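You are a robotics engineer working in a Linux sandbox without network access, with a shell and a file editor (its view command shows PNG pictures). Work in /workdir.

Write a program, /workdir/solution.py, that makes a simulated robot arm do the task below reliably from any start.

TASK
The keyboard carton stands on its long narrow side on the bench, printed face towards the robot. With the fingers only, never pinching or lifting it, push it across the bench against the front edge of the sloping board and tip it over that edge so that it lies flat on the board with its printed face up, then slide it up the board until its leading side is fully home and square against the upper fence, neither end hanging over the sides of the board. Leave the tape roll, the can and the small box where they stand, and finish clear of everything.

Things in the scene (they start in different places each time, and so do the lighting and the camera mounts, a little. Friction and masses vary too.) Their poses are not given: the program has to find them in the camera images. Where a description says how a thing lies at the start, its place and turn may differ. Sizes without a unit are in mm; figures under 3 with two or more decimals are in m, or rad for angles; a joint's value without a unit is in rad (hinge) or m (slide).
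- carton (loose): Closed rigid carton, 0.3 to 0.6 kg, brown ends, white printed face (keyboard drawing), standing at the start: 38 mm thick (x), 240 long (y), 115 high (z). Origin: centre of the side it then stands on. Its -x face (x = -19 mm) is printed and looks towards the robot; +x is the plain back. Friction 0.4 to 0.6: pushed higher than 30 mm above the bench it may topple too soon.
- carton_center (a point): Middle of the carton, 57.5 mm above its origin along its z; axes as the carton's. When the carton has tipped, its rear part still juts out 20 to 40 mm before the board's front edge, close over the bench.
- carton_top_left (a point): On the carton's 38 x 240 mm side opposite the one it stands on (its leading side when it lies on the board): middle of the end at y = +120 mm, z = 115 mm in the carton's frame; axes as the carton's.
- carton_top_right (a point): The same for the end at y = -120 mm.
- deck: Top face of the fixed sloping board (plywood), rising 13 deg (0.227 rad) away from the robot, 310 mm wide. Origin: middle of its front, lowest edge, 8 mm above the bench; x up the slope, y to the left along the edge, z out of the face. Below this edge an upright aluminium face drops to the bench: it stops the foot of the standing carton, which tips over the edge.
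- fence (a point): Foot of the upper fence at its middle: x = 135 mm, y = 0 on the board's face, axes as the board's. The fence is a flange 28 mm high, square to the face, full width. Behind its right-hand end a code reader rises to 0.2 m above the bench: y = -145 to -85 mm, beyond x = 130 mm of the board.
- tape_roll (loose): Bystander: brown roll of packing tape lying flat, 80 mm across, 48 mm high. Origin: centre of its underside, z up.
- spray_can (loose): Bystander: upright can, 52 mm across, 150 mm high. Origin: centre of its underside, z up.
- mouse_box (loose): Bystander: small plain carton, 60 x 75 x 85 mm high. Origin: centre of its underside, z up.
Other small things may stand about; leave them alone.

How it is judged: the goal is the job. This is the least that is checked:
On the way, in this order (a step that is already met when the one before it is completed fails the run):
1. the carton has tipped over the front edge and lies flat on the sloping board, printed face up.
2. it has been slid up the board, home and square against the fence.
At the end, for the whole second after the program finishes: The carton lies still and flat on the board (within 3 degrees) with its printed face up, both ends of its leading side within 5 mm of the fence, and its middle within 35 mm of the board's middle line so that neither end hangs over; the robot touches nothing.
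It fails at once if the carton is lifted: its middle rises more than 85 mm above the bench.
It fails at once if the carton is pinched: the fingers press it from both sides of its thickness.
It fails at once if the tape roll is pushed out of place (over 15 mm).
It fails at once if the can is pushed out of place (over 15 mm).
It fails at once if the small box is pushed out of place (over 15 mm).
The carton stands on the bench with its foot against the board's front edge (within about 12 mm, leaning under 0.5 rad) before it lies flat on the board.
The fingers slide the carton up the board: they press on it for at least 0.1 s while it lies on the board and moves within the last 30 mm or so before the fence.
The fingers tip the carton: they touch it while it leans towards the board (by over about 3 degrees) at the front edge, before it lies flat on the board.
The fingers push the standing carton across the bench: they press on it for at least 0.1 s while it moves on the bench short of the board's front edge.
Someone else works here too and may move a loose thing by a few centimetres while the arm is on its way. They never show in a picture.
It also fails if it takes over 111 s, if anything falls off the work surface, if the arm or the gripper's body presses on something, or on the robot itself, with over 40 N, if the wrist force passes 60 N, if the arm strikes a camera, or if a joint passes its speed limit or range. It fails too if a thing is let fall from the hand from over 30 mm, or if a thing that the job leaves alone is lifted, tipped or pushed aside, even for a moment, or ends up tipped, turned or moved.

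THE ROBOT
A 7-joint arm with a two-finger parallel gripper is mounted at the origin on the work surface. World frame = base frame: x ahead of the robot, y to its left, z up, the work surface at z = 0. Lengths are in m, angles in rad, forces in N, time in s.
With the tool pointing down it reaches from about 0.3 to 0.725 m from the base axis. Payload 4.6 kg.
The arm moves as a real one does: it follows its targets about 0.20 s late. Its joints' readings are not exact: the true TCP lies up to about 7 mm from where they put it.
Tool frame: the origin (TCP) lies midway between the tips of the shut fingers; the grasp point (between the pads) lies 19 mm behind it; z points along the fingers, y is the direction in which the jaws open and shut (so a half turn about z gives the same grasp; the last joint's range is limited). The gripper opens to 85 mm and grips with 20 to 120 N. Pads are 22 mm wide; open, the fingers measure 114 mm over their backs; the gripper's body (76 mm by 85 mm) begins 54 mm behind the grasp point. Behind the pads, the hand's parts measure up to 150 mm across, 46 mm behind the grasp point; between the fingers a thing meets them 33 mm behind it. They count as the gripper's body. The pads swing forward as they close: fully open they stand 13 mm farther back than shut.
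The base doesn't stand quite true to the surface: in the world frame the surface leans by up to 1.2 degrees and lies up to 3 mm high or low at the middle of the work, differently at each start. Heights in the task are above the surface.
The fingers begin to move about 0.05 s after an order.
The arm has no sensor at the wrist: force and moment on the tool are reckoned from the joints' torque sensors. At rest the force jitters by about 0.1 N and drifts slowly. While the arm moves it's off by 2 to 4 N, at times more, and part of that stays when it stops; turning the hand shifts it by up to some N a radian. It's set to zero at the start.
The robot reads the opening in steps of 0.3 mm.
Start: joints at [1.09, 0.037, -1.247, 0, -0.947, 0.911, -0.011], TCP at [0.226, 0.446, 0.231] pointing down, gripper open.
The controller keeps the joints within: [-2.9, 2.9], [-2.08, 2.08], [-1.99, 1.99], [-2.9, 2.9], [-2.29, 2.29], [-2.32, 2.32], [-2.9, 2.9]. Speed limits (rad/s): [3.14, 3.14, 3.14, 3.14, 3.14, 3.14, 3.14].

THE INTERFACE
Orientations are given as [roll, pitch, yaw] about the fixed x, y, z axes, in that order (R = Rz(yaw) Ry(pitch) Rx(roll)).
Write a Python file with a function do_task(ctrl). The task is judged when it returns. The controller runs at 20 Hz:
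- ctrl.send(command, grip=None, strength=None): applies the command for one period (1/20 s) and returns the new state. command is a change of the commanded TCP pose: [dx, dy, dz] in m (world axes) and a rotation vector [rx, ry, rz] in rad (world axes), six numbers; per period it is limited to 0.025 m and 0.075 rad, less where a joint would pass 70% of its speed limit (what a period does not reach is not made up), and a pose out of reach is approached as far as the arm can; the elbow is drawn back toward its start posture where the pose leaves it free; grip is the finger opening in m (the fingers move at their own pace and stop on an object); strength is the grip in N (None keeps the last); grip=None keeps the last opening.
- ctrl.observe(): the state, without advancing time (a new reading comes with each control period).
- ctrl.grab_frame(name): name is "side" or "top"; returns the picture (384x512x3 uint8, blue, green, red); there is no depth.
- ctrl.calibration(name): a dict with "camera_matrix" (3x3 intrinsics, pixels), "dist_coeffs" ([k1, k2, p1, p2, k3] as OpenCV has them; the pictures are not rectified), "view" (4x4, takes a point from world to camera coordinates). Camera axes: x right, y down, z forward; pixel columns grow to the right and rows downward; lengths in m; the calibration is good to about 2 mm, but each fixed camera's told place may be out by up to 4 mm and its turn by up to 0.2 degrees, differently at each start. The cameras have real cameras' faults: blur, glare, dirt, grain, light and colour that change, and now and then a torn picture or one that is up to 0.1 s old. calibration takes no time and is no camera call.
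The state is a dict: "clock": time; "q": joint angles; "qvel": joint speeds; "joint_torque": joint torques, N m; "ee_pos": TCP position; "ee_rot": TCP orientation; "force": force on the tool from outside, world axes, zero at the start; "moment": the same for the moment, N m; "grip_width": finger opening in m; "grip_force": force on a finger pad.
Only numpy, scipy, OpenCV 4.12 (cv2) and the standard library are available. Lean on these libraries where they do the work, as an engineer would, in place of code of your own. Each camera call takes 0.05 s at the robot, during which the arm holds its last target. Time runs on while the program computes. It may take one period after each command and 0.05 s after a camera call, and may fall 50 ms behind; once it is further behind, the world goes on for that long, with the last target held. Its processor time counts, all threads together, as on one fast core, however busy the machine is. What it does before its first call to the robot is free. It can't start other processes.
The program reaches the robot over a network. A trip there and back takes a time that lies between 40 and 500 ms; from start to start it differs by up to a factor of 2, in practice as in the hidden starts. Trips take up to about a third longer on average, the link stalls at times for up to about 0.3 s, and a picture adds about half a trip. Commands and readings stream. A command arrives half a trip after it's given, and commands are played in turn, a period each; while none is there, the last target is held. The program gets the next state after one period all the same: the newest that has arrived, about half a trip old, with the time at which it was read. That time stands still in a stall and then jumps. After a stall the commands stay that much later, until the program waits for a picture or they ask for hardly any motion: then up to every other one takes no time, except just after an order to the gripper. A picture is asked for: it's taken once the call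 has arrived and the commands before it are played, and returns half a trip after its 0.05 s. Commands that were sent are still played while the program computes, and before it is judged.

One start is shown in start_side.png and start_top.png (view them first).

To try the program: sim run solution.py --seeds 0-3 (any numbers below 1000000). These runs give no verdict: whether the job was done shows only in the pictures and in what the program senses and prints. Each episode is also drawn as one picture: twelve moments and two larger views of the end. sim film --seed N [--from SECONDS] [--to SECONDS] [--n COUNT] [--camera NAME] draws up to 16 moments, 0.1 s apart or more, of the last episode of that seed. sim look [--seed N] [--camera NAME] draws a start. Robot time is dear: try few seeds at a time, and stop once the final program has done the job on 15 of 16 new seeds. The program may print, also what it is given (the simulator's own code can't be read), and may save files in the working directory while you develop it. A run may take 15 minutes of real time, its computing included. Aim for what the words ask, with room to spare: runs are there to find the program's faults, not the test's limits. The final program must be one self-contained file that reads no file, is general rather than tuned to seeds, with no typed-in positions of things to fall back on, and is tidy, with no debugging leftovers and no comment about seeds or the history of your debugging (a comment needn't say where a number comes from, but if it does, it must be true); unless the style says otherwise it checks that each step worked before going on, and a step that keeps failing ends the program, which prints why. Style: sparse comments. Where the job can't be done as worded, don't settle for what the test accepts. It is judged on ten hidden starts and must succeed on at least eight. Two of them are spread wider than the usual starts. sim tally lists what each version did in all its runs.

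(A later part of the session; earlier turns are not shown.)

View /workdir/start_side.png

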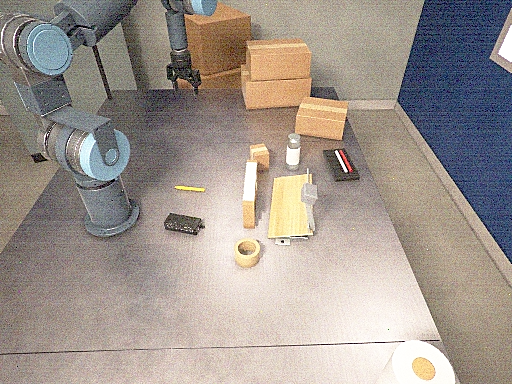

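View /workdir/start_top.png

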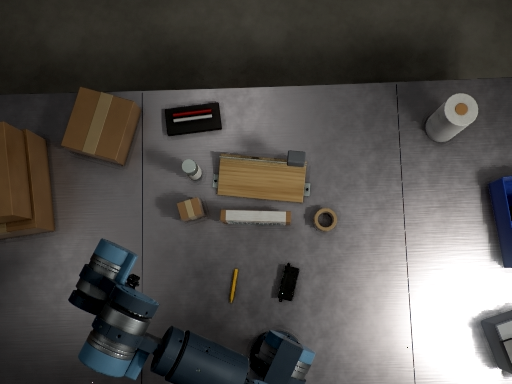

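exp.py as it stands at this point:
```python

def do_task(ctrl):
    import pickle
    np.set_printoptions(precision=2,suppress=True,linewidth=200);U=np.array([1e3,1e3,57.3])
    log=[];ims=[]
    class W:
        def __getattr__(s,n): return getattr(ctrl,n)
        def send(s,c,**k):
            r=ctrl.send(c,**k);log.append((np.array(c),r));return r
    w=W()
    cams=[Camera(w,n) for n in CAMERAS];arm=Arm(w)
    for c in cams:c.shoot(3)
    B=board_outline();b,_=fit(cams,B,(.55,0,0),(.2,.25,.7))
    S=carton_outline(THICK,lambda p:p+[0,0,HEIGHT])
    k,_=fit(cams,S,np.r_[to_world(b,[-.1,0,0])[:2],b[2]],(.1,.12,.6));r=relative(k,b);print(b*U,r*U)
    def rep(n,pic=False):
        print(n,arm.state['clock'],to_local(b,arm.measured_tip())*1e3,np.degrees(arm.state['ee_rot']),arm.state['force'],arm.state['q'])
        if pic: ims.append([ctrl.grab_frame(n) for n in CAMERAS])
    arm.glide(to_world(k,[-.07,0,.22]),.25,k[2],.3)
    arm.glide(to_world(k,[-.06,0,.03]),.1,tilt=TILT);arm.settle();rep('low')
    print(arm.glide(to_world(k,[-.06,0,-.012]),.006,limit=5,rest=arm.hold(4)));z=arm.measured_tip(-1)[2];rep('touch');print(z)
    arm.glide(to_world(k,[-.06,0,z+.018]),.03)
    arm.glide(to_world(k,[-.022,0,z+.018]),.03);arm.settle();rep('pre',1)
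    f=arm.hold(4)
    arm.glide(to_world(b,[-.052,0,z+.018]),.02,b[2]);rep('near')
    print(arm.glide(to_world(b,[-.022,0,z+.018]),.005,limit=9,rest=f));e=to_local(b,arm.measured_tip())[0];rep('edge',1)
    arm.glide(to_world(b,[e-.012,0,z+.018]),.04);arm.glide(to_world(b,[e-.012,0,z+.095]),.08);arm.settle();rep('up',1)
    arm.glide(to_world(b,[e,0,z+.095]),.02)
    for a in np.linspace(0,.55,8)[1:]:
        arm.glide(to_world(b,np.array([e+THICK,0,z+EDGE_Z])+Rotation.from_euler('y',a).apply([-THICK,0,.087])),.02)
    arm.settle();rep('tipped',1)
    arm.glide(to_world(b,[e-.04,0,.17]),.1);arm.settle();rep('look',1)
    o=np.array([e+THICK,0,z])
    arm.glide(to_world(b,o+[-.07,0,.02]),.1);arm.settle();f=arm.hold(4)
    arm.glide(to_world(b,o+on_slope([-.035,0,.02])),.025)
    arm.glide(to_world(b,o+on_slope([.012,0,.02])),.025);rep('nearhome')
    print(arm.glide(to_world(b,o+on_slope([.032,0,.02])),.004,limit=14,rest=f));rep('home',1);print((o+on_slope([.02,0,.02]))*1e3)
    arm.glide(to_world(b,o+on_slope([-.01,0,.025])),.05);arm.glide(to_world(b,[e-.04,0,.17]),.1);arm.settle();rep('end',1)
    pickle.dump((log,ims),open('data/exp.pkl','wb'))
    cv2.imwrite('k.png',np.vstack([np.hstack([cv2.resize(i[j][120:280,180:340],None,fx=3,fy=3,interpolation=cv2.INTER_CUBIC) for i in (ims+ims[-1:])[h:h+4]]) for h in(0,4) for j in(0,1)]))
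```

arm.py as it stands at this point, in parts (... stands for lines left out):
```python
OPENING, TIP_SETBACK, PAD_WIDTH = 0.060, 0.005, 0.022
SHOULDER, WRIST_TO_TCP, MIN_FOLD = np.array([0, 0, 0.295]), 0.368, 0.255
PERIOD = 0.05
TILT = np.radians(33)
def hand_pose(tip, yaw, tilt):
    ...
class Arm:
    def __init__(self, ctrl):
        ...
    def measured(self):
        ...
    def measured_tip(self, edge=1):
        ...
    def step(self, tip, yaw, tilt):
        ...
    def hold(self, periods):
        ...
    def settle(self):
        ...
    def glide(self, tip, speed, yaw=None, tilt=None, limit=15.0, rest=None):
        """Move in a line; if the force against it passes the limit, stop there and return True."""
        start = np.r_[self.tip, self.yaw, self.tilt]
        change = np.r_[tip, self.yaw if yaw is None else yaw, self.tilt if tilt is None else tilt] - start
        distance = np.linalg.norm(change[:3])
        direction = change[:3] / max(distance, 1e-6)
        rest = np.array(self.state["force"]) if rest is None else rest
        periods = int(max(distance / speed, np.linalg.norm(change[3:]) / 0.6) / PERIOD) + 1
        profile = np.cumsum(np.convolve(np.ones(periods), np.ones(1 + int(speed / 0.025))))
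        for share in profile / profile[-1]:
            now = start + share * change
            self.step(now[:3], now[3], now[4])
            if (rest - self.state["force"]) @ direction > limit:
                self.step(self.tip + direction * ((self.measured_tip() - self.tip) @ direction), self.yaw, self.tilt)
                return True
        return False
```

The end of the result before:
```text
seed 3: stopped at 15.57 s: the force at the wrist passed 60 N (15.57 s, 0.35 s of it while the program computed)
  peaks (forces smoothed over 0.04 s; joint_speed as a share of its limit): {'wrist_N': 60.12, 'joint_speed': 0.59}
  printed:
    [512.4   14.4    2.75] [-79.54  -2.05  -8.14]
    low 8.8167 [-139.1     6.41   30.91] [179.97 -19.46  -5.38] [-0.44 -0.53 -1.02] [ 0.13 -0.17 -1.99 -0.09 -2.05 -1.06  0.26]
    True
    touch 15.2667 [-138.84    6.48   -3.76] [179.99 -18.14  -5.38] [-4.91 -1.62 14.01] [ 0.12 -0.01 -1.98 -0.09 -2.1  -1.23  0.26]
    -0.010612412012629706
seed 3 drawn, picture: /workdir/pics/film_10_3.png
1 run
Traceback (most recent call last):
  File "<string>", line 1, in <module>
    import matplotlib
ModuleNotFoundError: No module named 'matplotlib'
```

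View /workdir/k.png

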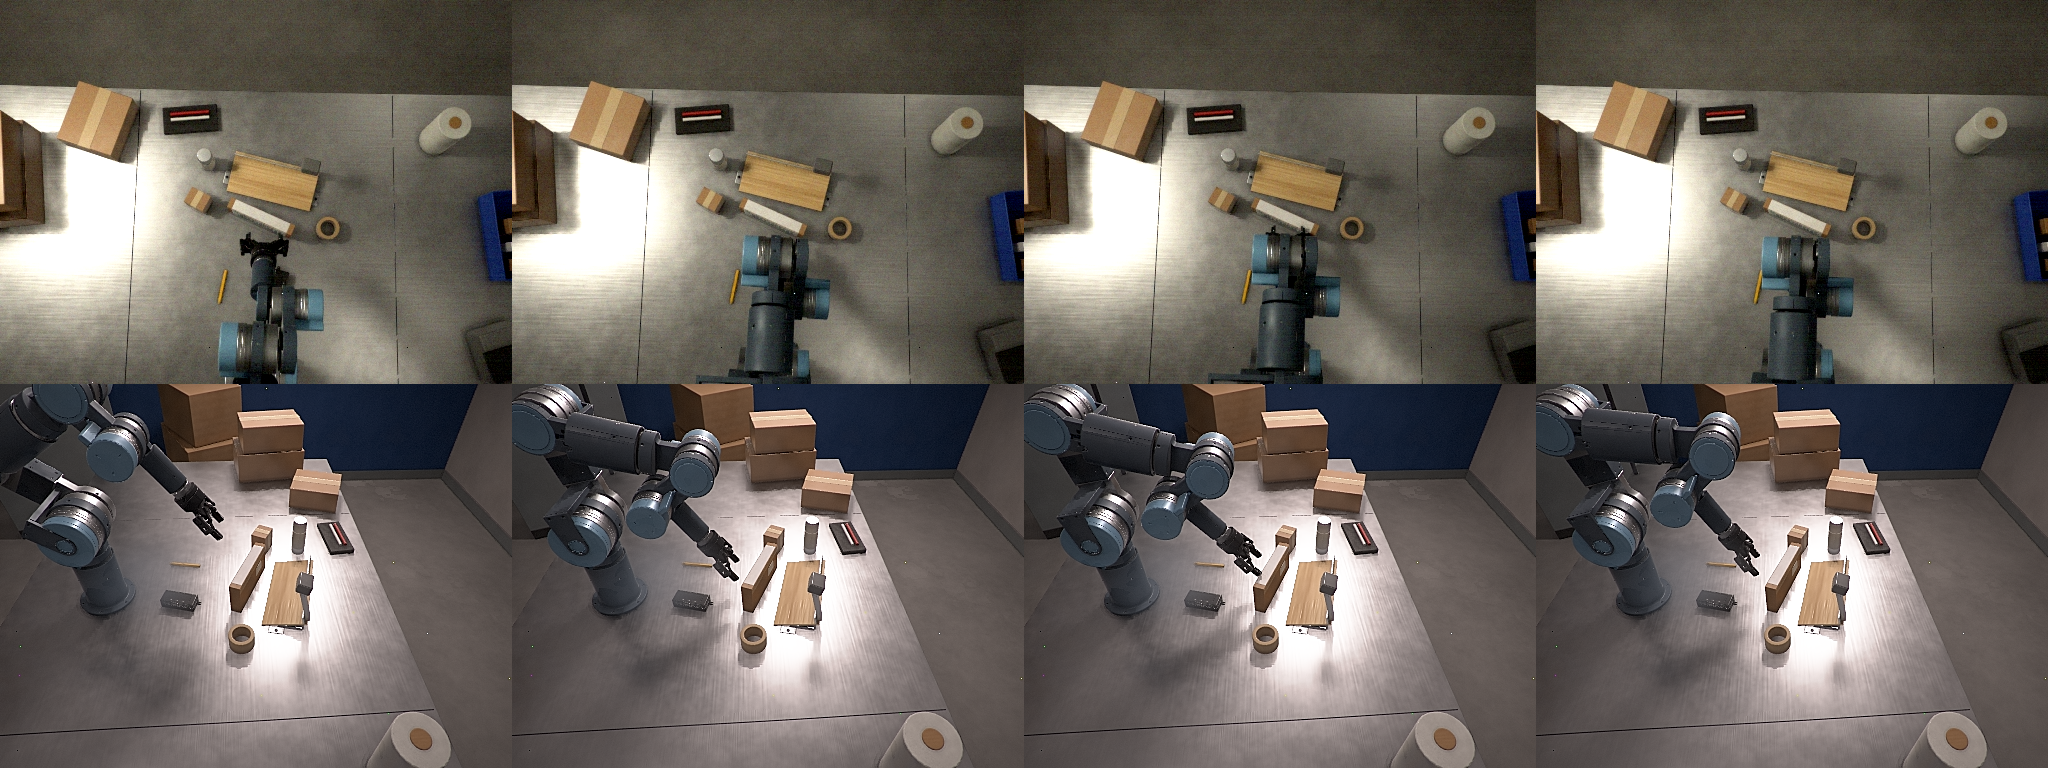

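```bash
cd /workdir; python3 - <<'E'
s=open('exp.py').read()
s=s.replace("[-.06,0,.03]),.1","[-.06,0,.019]),.1").replace("-.012]),.006,limit=5","-.012]),.0014,limit=4").replace(".005,limit=9",".0018,limit=9").replace(".004,limit=14",".0015,limit=14")
s=s.replace("'data/exp.pkl'","'data/exp%d.pkl'%(b[0]*100)").replace("'k.png'","'k%d.png'%(b[0]*100)")
open('exp.py','w').write(s)
s=open('arm.py').read()
s=s.replace("((self.measured_tip() - self.tip) @ direction)","((self.measured_tip() - self.tip) @ direction - 0.003)")
open('arm.py','w').write(s)
E
cat vis.py arm.py exp.py > e1.py; sim run e1.py --seeds 3-4; ls k*.png
cat > pl.py <<'E'
import pickle,numpy as np,sys
np.set_printoptions(precision=1,suppress=True,linewidth=200)
for f in sys.argv[1:]:
    log,_=pickle.load(open(f,'rb'));c=np.cumsum([l[0][:3] for l in log],0)+log[0][1]['ee_pos']
    F=np.array([np.linalg.norm(l[1]['force']) for l in log]);m=np.convolve(F>7,np.ones(9),'same')>0
    for i,(a,s) in enumerate(log):
        if (m[i] and i%2==0) or i%25==0: print('%.2f'%s['clock'],c[i]*1e3,s['ee_pos']*1e3,s['force'],round(s['grip_width']*1e3,1))
E
python3 pl.py data/exp*.pkl
```

```text
seed 3: ran (72.33 s, 0.46 s of it while the program computed)
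  peaks (forces smoothed over 0.04 s; joint_speed as a share of its limit): {'wrist_N': 20.83, 'joint_speed': 0.58}
  printed:
    [512.4   14.4    2.75] [-79.54  -2.05  -8.14]
    low 8.9167 [-139.47    6.37   19.71] [179.96 -18.93  -5.38] [-0.9  -0.64 -1.06] [ 0.13 -0.13 -1.99 -0.09 -2.06 -1.09  0.26]
    True
    touch 25.8167 [-138.9     6.66   -3.6 ] [-179.98  -18.19   -5.42] [ 1.16 -0.23  6.21] [ 0.12 -0.01 -1.98 -0.09 -2.1  -1.23  0.26]
    -0.010469979546263294
    pre 28.075 [-101.75    1.2     7.68] [179.99 -24.49  -5.37] [-1.73 -2.35 -1.88] [ 0.15  0.01 -1.98 -0.15 -2.1  -1.36  0.33]
    near 31.8417 [-62.04   0.36   7.69] [180.   -30.93   1.09] [-5.04 -2.6   1.19] [ 0.    0.06 -1.98  0.02 -2.07 -1.51 -0.03]
    True
    edge 40.5917 [-37.88   0.18   7.24] [-180.    -32.91    2.77] [-12.4   -3.82   6.04] [-0.07  0.14 -1.93  0.14 -2.08 -1.58 -0.22]
    up 43.7083 [-49.74   0.15  83.89] [-180.    -33.03    2.75] [-1.12 -2.03 -2.56] [-0.05 -0.04 -1.89  0.08 -2.24 -1.52 -0.14]
    tipped 48.6667 [12.58  0.09 91.89] [179.99 -33.04   2.75] [-1.56 -0.17 -0.47] [-0.02 -0.08 -1.79  0.05 -1.82 -0.96 -0.09]
    look 51.7667 [-77.12   0.08 169.66] [180.   -33.03   2.75] [ 0.18 -1.67 -2.57] [-0.05 -0.47 -1.89  0.06 -2.   -0.86 -0.11]
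    nearhome 58.7833 [-5.37  0.21 16.61] [-179.99  -32.89    2.75] [-8.13 -1.39 -0.19] [-0.04  0.18 -1.82  0.09 -2.04 -1.47 -0.15]
    True
    home 65.4833 [15.27 -0.01 21.31] [179.98 -32.86   2.77] [-15.04  -5.4    1.08] [-0.03  0.07 -1.84  0.07 -1.77 -1.11 -0.12]
    [15.1   0.   21.52]
    end 69.7083 [-77.28  -0.13 169.38] [179.98 -33.03   2.73] [ 1.02 -1.02 -2.05] [-0.05 -0.37 -1.85  0.06 -2.15 -1.06 -0.11]
seed 4: ran (64.54 s, 0.49 s of it while the program computed)
  peaks (forces smoothed over 0.04 s; joint_speed as a share of its limit): {'wrist_N': 19.68, 'joint_speed': 0.33}
  printed:
    [596.13  10.13 -13.75] [-66.54  -8.83  -7.11]
    low 9.7167 [-125.92   -1.02   19.68] [-179.94  -33.01  -20.88] [ 2.69  2.63 -0.57] [ 0.63  0.03 -1.99 -0.63 -1.78 -0.9   1.34]
    True
    touch 17.1667 [-125.96   -1.24    9.95] [179.99 -33.05 -20.85] [-0.7   4.    5.09] [ 0.64  0.08 -1.99 -0.66 -1.81 -0.95  1.38]
    -0.0020484017153755796
    pre 19.2083 [-89.22  -5.8   16.17] [-179.99  -33.03  -20.87] [ 0.75  3.96 -1.77] [ 0.52  0.14 -1.88 -0.61 -1.78 -0.95  1.24]
    near 22.3917 [-62.32  -1.32  16.21] [-179.97  -33.05  -15.8 ] [-0.72  4.83 -0.75] [ 0.41  0.16 -1.82 -0.52 -1.73 -0.97  1.  ]
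    True
    edge 33.8917 [-32.64   0.    15.96] [179.96 -32.98 -13.74] [-9.47  3.88 -0.04] [ 0.32  0.09 -1.84 -0.44 -1.47 -0.71  0.81]
    up 37.0833 [-44.09   0.41  92.95] [-179.96  -33.09  -13.79] [ 1.58  3.65 -3.46] [ 0.32 -0.08 -1.79 -0.36 -1.54 -0.58  0.69]
    tipped 42.2167 [ 18.31   0.43 100.76] [-179.97  -33.08  -13.77] [0.63 3.58 0.68] [ 0.21 -0.08 -1.77 -0.3  -1.14 -0.2   0.56]
    look 45.3333 [-72.     0.27 169.8 ] [-180.    -33.04  -13.75] [ 1.37  1.23 -1.84] [ 0.34 -0.41 -1.88 -0.33 -1.31 -0.12  0.63]
    nearhome 52.3667 [ 0.31  0.16 25.5 ] [179.99 -33.03 -13.75] [-2.17  3.   -2.89] [ 0.26  0.08 -1.8  -0.38 -1.3  -0.52  0.71]
    True
    home 58.1167 [19.17 -0.47 29.44] [179.89 -32.89 -13.71] [-15.23   4.25   5.01] [ 0.22  0.04 -1.83 -0.35 -1.09 -0.31  0.65]
    [20.34  0.   29.94]
    end 61.8417 [-72.03   0.34 169.34] [-179.99  -33.03  -13.75] [ 2.28  2.01 -2.59] [ 0.35 -0.37 -1.84 -0.33 -1.39 -0.2   0.64]
seed 3 drawn, picture: /workdir/pics/film_12_3.png
seed 4 drawn, picture: /workdir/pics/film_12_4.png
2 run
k.png
k51.png
k59.png
0.00 [226.3 445.7 231.1] [226.3 445.7 231.1] [0. 0. 0.] 85.5
4.62 [285.4 240.6 221.9] [255.3 345.2 227.6] [-0.8  2.6 -1.5] 60.0
5.87 [353.5  18.7 212.1] [331.4  92.1 215.7] [ 0.3 -0.3 -2.6] 60.0
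7.12 [360.6  15.4 107.9] [358.4  15.6 158.3] [ 0.2 -2.9 -1.8] 60.0
8.38 [364.6  15.   10.7] [363.1  14.8  42.8] [ 0.7 -1.7 -1.6] 60.0
9.61 [364.6  15.   10. ] [364.7  15.1  10.8] [-0.9 -0.7 -1. ] 60.0
10.87 [364.6  15.    8.3] [364.7  15.2   9.2] [-0.8 -1.1 -0.7] 60.0
12.12 [364.5  15.    6.5] [364.6  15.1   7.4] [-0.9 -0.9 -2. ] 60.0
13.37 [364.5  15.    4.8] [364.6  14.9   5.7] [-1.  -0.6 -2.3] 60.0
14.62 [364.5  15.    3.1] [364.7  15.2   4. ] [-1.3 -0.5 -2. ] 60.0
15.88 [364.5  15.    1.3] [364.7  15.2   2.3] [-0.3 -1.3 -1.3] 60.0
17.12 [364.5  15.   -0.4] [364.6  15.2   0.5] [-0.9 -1.6 -0.6] 60.0
18.36 [364.5  15.   -2.2] [364.5  14.9  -1.3] [ 0.9 -2.   0. ] 60.0
19.62 [364.5  15.   -3.9] [364.8  15.2  -2.9] [ 0.4 -2.6 -0.3] 60.0
20.87 [364.5  15.   -5.7] [364.7  15.1  -4.7] [-0.1 -1.  -0.2] 60.0
22.12 [364.5  15.   -7.4] [364.3  15.1  -6.7] [ 0.6 -1.3  0.1] 60.0
23.38 [364.5  15.   -9.1] [364.8  15.1  -8.1] [ 1.5 -1.   0.3] 60.0
24.62 [364.5  15.  -10.9] [364.6  15.1  -9.9] [-0.1 -0.3  0.3] 60.0
25.67 [364.5  15.  -12.3] [364.7  15.2 -11.4] [-0.6 -0.4 -0.4] 60.0
25.77 [364.5  15.  -12.5] [364.5  15.2 -11.7] [ 1.  -0.2  3. ] 60.0
25.87 [364.5  15.   -8. ] [364.5  15.2 -11.8] [ 1.  -0.7  8. ] 60.0
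25.97 [364.5  15.   -5.4] [364.5  15.2 -11.9] [ 0.3 -0.5 10. ] 60.0
26.07 [364.5  15.   -2.7] [364.5  15.2 -11.9] [-0.9 -0.8 13.1] 60.0
26.16 [364.5  15.   -0.7] [364.6  15.2 -12. ] [-1.8 -0.8 16.1] 60.0
26.26 [366.7  14.8  -0.8] [364.4  15.2 -11.4] [-0.7 -0.4 -1.3] 60.0
26.38 [369.7  14.5  -0.8] [363.9  15.1  -9. ] [-0.2 -1.4 -1.5] 60.0
27.12 [392.1  12.4  -1.3] [376.7  14.   -0.4] [-0.8 -1.  -1.6] 60.0
29.44 [405.3  11.3  -1.6] [403.3  11.5  -1.5] [-2.2 -1.8 -1.4] 60.0
30.70 [430.5  11.4  -2.1] [420.4  11.5  -1.9] [-4.1 -1.6  0.3] 60.0
31.93 [454.1  11.6  -2.6] [445.4  11.7  -2.3] [-3.5 -1.6 -0.5] 60.0
33.20 [456.4  11.7  -2.7] [455.4  11.7  -2.6] [-3.2 -1.2 -1.7] 60.0
34.44 [458.6  11.8  -2.7] [457.7  11.9  -2.5] [-3.5 -0.8 -1.1] 60.0
35.69 [460.9  11.9  -2.7] [460.   12.   -2.5] [-3.4 -1.7 -0. ] 60.0
36.94 [463.1  12.   -2.7] [462.3  12.1  -2.5] [-4.1 -1.7  0.2] 60.0
38.20 [465.4  12.1  -2.7] [464.5  12.2  -2.5] [-4.5 -2.2  1.3] 60.0
39.44 [467.6  12.2  -2.7] [466.8  12.3  -2.5] [-3.7 -1.4  2. ] 60.0
39.75 [468.1  12.3  -2.7] [467.3  12.3  -2.5] [-5.  -1.9  3.8] 60.0
39.84 [468.3  12.3  -2.7] [467.4  12.3  -2.5] [-5.2 -2.2  3.4] 60.0
39.94 [468.5  12.3  -2.7] [467.6  12.3  -2.5] [-6.2 -2.7  3.9] 60.0
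40.04 [468.7  12.3  -2.7] [467.7  12.3  -2.6] [-6.4 -3.1  3.8] 60.0
40.15 [468.9  12.3  -2.7] [467.9  12.3  -2.6] [-7.5 -3.3  4.3] 60.0
40.24 [469.   12.3  -2.7] [467.9  12.3  -2.6] [-9.  -3.5  5.6] 60.0
40.35 [469.2  12.3  -2.7] [467.9  12.4  -2.8] [-8.3 -2.9  2.3] 60.0
40.44 [469.4  12.3  -2.7] [467.9  12.4  -2.9] [-9.7 -3.5  3.7] 60.0
40.55 [469.6  12.3  -2.7] [468.   12.4  -2.9] [-11.9  -4.    5.7] 60.0
41.72 [464.1  12.1  -2.7] [465.2  12.2  -2.5] [ 0.4 -1.2 -1.8] 60.0
41.77 [462.3  12.   -2.7] [465.2  12.2  -2.5] [ 0.5 -1.3 -1.8] 60.0
41.80 [460.6  11.9  -2.7] [465.2  12.2  -2.5] [ 0.5 -1.3 -1.7] 60.0
43.01 [456.1  11.7  71.5] [456.3  11.8  32.8] [-0.4 -1.3 -3.9] 60.0
45.32 [467.1  12.2  74.3] [457.4  11.9  74.8] [-1.3 -0.5 -2.7] 60.0
46.57 [489.4  13.3  80.8] [480.2  13.   78.5] [-2.  -2.1 -0.8] 60.0
47.82 [512.6  14.4  82. ] [503.2  14.1  82.3] [-1.  -1.6 -1.2] 60.0
50.12 [497.3  13.7 100.2] [519.1  14.8  81.5] [-1.5 -1.3 -0.5] 60.0
51.37 [428.1  10.4 159.8] [443.5  11.1 147. ] [ 0.3 -1.  -3.1] 60.0
53.68 [431.7  10.5  86.9] [429.5  10.5 136. ] [-0.1 -1.7 -0.1] 60.0
54.94 [435.5  10.7  -0.3] [434.6  10.7  15.5] [ 0.7 -2.6 -0.3] 60.0
56.17 [452.3  11.5  -0.8] [439.5  11.1  -0.3] [-0.9 -1.7 -1.5] 60.0
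57.43 [481.3  12.9   2.2] [469.2  12.4  -0.4] [-0.2 -0.9 -1.2] 60.0
57.98 [494.5  13.5   5.2] [481.9  13.1   2.3] [-5.3 -2.2  0.1] 60.0
58.09 [497.   13.7   5.8] [484.1  13.2   2.7] [-6.1 -3.3 -0.1] 60.0
58.18 [499.4  13.8   6.3] [486.1  13.4   3.1] [-7.6 -1.4  0.8] 60.0
58.28 [501.8  13.9   6.9] [488.6  13.5   3.7] [-8.4 -1.5  1.9] 60.0
58.38 [504.2  14.    7.4] [491.   13.6   4.3] [-6.8 -0.8  0.7] 60.0
58.48 [506.6  14.1   8. ] [493.4  13.7   4.8] [-7.3 -1.6  0.4] 60.0
58.58 [509.   14.2   8.6] [495.7  13.8   5.3] [-7.1 -2.1  0.6] 60.0
58.68 [511.4  14.4   9.1] [498.1  13.9   5.9] [-8.3 -2.3 -0.3] 60.0
58.78 [513.2  14.4   9.5] [500.5  14.    6.4] [-8.1 -1.4 -0.2] 60.0
58.89 [513.4  14.4   9.6] [503.1  14.2   7. ] [-7.4 -0.9 -0.2] 60.0
58.99 [513.5  14.5   9.6] [505.4  14.3   7.3] [-7.1 -1.2  1.4] 60.0
59.09 [513.6  14.5   9.6] [507.6  14.4   7.6] [-5.4 -1.9  1. ] 60.0
59.18 [513.8  14.5   9.7] [509.7  14.5   8. ] [-5.7 -1.5 -0.8] 60.0
59.94 [514.9  14.5   9.9] [514.2  14.6   9.9] [-3.7 -2.4 -3. ] 60.0
61.17 [516.7  14.6  10.3] [516.   14.7  10.3] [-3.6 -2.2 -3.2] 60.0
62.43 [518.5  14.7  10.8] [517.9  14.8  10.7] [-2.9 -2.1 -3.4] 60.0
63.68 [520.3  14.8  11.2] [519.7  14.9  11.2] [-4.5 -1.3 -3. ] 60.0
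64.09 [520.9  14.8  11.3] [520.2  14.9  11.3] [-4.8 -1.6 -4.2] 60.0
64.18 [521.1  14.8  11.4] [520.3  14.9  11.3] [-5.2 -2.1 -3.6] 60.0
64.28 [521.2  14.8  11.4] [520.4  14.8  11.3] [-5.8 -2.4 -3.5] 60.0
64.38 [521.4  14.8  11.4] [520.5  14.8  11.3] [-6.  -3.1 -3.6] 60.0
64.47 [521.5  14.8  11.5] [520.6  14.8  11.3] [-6.6 -3.2 -3.5] 60.0
64.59 [521.7  14.8  11.5] [520.7  14.8  11.3] [-7.3 -3.8 -3. ] 60.0
64.68 [521.8  14.9  11.5] [520.8  14.8  11.3] [-7.7 -3.8 -2.8] 60.0
64.78 [522.   14.9  11.6] [520.9  14.8  11.3] [-8.5 -4.2 -2.4] 60.0
64.88 [522.1  14.9  11.6] [520.9  14.8  11.3] [-9.2 -4.4 -1.9] 60.0
64.93 [522.2  14.9  11.6] [520.9  14.8  11.3] [-9.7 -4.3 -1.6] 60.0
64.99 [522.2  14.9  11.6] [521.   14.8  11.2] [-10.5  -4.5  -1.3] 60.0
65.08 [522.4  14.9  11.7] [521.   14.8  11.2] [-11.5  -4.5  -0.8] 60.0
65.19 [522.5  14.9  11.7] [521.   14.8  11.2] [-12.4  -4.9  -0.2] 60.0
65.26 [522.7  14.9  11.7] [521.1  14.8  11.2] [-13.1  -5.3  -0. ] 60.0
65.38 [522.8  14.9  11.8] [521.1  14.8  11.2] [-14.2  -5.3   0.5] 60.0
65.48 [518.2  14.7  10.7] [521.1  14.8  11.1] [-15.   -5.4   1.1] 60.0
66.66 [515.9  14.6  10.6] [518.4  14.8  10.9] [-0.7 -1.3 -0.9] 60.0
66.76 [511.3  14.3  10.4] [518.3  14.8  10.8] [-0.9 -1.3 -0.9] 60.0
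67.26 [517.8  14.7  13.3] [511.   14.4  10.5] [ 1.  -2.2 -0.4] 60.0
68.50 [454.2  11.6 117.2] [481.4  13.1  73.5] [ 0.4 -1.3 -1.7] 60.0
0.00 [226.2 445.7 231. ] [226.2 445.7 231. ] [0. 0. 0.] 85.5
4.87 [315.3 285.1 223.3] [252.1 399.2 229.3] [ 1.7  2.9 -0.1] 60.0
6.12 [431.7  85.6 213.9] [364.5 200.7 219.6] [ 0.6  3.1 -1.4] 60.0
7.36 [459.2  44.1 147.5] [455.5  47.1 211. ] [2.8 5.  0.1] 60.0
8.61 [466.4  41.4  23.7] [463.4  43.4  96. ] [ 1.8  2.7 -0.6] 60.0
9.87 [467.3  41.    8.8] [467.3  41.3   9. ] [ 3.1  2.3 -0.5] 60.0
11.12 [467.3  41.    7.1] [467.4  41.2   8.1] [ 1.5  3.5 -0.1] 60.0
12.36 [467.3  41.    5.4] [467.4  41.2   6.4] [2.5 4.6 0.2] 60.0
13.62 [467.3  41.    3.6] [467.4  41.2   4.7] [2.1 5.  0.8] 60.0
14.87 [467.3  41.    1.9] [467.4  41.2   2.9] [2.7 5.  0.7] 60.0
16.12 [467.3  41.    0.1] [467.4  41.3   1.2] [2.2 3.9 0.6] 60.0
17.02 [467.3  41.   -1.1] [467.4  41.2  -0.1] [0.7 3.3 1.6] 60.0
17.12 [467.3  41.   -1.3] [467.4  41.2  -0.2] [-0.3  4.   3.8] 60.0
17.22 [467.3  41.    3.6] [467.4  41.2  -0.3] [-0.8  3.9  6.4] 60.0
17.32 [467.3  41.    5.8] [467.4  41.1  -0.4] [-1.9  4.7  8.9] 60.0
17.37 [467.9  40.8   5.8] [467.5  41.1  -0.4] [-2.2  5.1 10. ] 60.0
17.42 [469.3  40.3   5.8] [467.5  41.1  -0.4] [-2.5  5.2 11.4] 60.0
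17.52 [472.   39.2   5.8] [467.5  41.1  -0.5] [-3.1  6.1 13.8] 60.0
17.62 [474.8  38.2   5.8] [467.3  40.9   0.3] [1.7 4.3 0. ] 60.0
17.72 [477.5  37.1   5.8] [466.9  40.9   2.3] [ 2.1  4.1 -1. ] 60.0
18.61 [502.1  27.8   5.8] [487.4  33.6   6. ] [ 0.   2.6 -1.6] 60.0
20.98 [511.6  26.7   5.8] [503.   27.6   6. ] [ 0.5  4.7 -1.1] 60.0
22.24 [536.3  24.3   5.8] [526.1  25.7   6.1] [-0.7  4.1 -1.4] 60.0
23.49 [541.2  23.6   5.8] [540.6  24.1   6.2] [-1.7  4.2  1.9] 60.0
24.74 [543.4  23.    5.8] [542.6  23.4   6. ] [-2.6  4.1  1.1] 60.0
25.99 [545.6  22.5   5.8] [544.8  22.9   6. ] [-1.5  4.7 -0. ] 60.0
27.24 [547.8  22.    5.8] [547.   22.4   6. ] [-1.7  5.5 -0.7] 60.0
28.48 [550.   21.4   5.8] [549.1  21.8   6. ] [-1.1  3.1 -1.4] 60.0
29.74 [552.1  20.9   5.8] [551.3  21.3   6. ] [-2.5  3.8 -3.3] 60.0
30.44 [553.4  20.6   5.8] [552.5  21.    6. ] [-1.2  4.6 -3.9] 60.0
30.54 [553.5  20.6   5.8] [552.7  20.9   6. ] [-1.8  5.2 -4. ] 60.0
30.64 [553.7  20.5   5.8] [552.9  20.9   6. ] [-1.6  5.6 -3.9] 60.0
30.74 [553.9  20.5   5.8] [553.   20.8   6. ] [-1.4  5.8 -4.1] 60.0
30.84 [554.1  20.4   5.8] [553.2  20.8   6. ] [-1.6  5.9 -3.9] 60.0
30.94 [554.2  20.4   5.8] [553.4  20.8   6. ] [-1.6  5.5 -4.2] 60.0
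30.99 [554.3  20.4   5.8] [553.5  20.7   6. ] [-2.1  5.3 -4.2] 60.0
31.04 [554.4  20.3   5.8] [553.6  20.7   6. ] [-2.1  5.4 -4.5] 60.0
31.14 [554.6  20.3   5.8] [553.7  20.7   6. ] [-1.8  5.  -4.4] 60.0
31.23 [554.8  20.3   5.8] [553.9  20.6   6. ] [-1.6  5.1 -4.4] 60.0
31.34 [554.9  20.2   5.8] [554.1  20.6   6. ] [-1.7  4.8 -4.3] 60.0
32.24 [556.5  19.8   5.8] [555.6  20.2   6. ] [-2.9  3.2 -3.7] 60.0
33.44 [558.6  19.3   5.8] [557.6  19.6   5.9] [-4.8  3.2 -2.9] 60.0
33.49 [558.7  19.3   5.8] [557.7  19.6   5.9] [-4.9  3.3 -3. ] 60.0
33.54 [558.8  19.3   5.8] [557.8  19.6   5.9] [-4.9  3.2 -2.5] 60.0
33.64 [558.9  19.2   5.8] [557.9  19.5   5.9] [-6.1  3.  -2.4] 60.0
33.74 [559.1  19.2   5.8] [558.   19.5   5.8] [-7.6  3.2 -1.4] 60.0
33.84 [559.3  19.2   5.8] [558.1  19.5   5.8] [-8.7  3.7 -0.4] 60.0
35.09 [554.3  20.4   5.8] [555.3  20.4   6. ] [ 1.2  3.  -1.8] 60.0
35.19 [550.8  21.2   5.8] [555.3  20.3   6. ] [ 1.1  3.1 -1.8] 60.0
35.89 [546.5  22.3  42.3] [547.6  21.9   7.9] [ 1.4  4.8 -0.9] 60.0
38.26 [547.3  22.1  82.8] [546.6  22.5  83. ] [ 1.7  3.5 -4.2] 60.0
39.52 [569.2  16.7  86.8] [560.   19.1  83.7] [-1.   5.  -2.1] 60.0
40.77 [591.5  11.3  90.6] [582.   13.8  89.9] [ 0.9  3.1 -1.2] 60.0
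42.02 [607.7   7.3  89.8] [604.5   8.3  90.4] [-0.6  3.5 -0.6] 60.0
44.38 [534.6  25.2 147.6] [576.2  15.4 115.4] [ 1.7  4.  -1.7] 60.0
46.77 [520.3  28.7 140.2] [519.4  29.1 160. ] [ 0.9  1.8 -1.3] 60.0
48.02 [526.5  27.2  17.6] [524.3  28.1  70.2] [2.3 3.1 0. ] 60.0
49.27 [531.1  26.    7.7] [527.2  27.2   8.1] [ 1.4  4.  -0.2] 60.0
50.51 [559.3  19.2   7.8] [547.8  22.1   7.7] [ 1.   3.5 -2.6] 60.0
51.77 [588.5  12.   14.8] [575.8  15.2  11.8] [-2.2  3.6 -1.6] 60.0
53.02 [602.9   8.5  18.2] [602.7   9.   18.6] [-1.6  3.2 -3. ] 60.0
54.26 [604.7   8.   18.6] [604.    8.4  18.6] [-3.4  4.3 -0.9] 60.0
55.52 [606.5   7.6  19. ] [605.8   7.9  19.1] [-3.4  4.9 -2. ] 60.0
56.65 [608.1   7.2  19.4] [607.2   7.5  19.3] [-4.8  3.8 -1.8] 60.0
56.77 [608.2   7.2  19.4] [607.3   7.4  19.3] [-5.1  3.3 -1.7] 60.0
56.87 [608.4   7.1  19.5] [607.4   7.3  19.3] [-6.1  3.4 -1.4] 60.0
56.97 [608.5   7.1  19.5] [607.5   7.3  19.3] [-6.6  3.5 -1.1] 60.0
57.07 [608.7   7.1  19.5] [607.6   7.2  19.3] [-7.3  3.6 -0.3] 60.0
57.16 [608.8   7.   19.6] [607.6   7.2  19.3] [-7.9  3.7  0.3] 60.0
57.27 [609.    7.   19.6] [607.7   7.1  19.3] [-8.6  3.5  0.4] 60.0
57.37 [609.1   7.   19.6] [607.8   7.1  19.3] [-9.7  3.6  1. ] 60.0
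57.47 [609.2   6.9  19.7] [607.8   7.   19.3] [-10.2   4.    1.3] 60.0
57.57 [609.4   6.9  19.7] [607.9   6.9  19.3] [-10.9   3.9   1.7] 60.0
57.67 [609.5   6.9  19.7] [608.    6.9  19.3] [-11.4   3.7   2. ] 60.0
57.76 [609.7   6.8  19.8] [608.1   6.8  19.3] [-11.9   4.1   2.7] 60.0
57.87 [609.8   6.8  19.8] [608.1   6.8  19.3] [-12.4   3.9   3.4] 60.0
57.97 [609.9   6.8  19.8] [608.2   6.7  19.3] [-13.2   3.9   3.9] 60.0
58.02 [610.    6.7  19.9] [608.2   6.7  19.3] [-13.7   4.2   4. ] 60.0
58.06 [610.1   6.7  19.9] [608.3   6.7  19.3] [-14.3   4.3   4.6] 60.0
59.29 [604.7   8.   18.8] [605.7   8.   19.1] [1.6 4.5 1. ] 60.0
59.39 [608.    7.2  19.7] [605.7   8.   19. ] [1.5 4.4 1.2] 60.0
60.39 [558.7  19.3  97.6] [587.1  12.6  54.1] [ 1.2  2.3 -2.6] 60.0
61.64 [519.3  28.9 159.8] [522.9  28.6 154.5] [ 2.1  3.4 -0. ] 60.0
```

View /workdir/k51.png

View /workdir/k59.png

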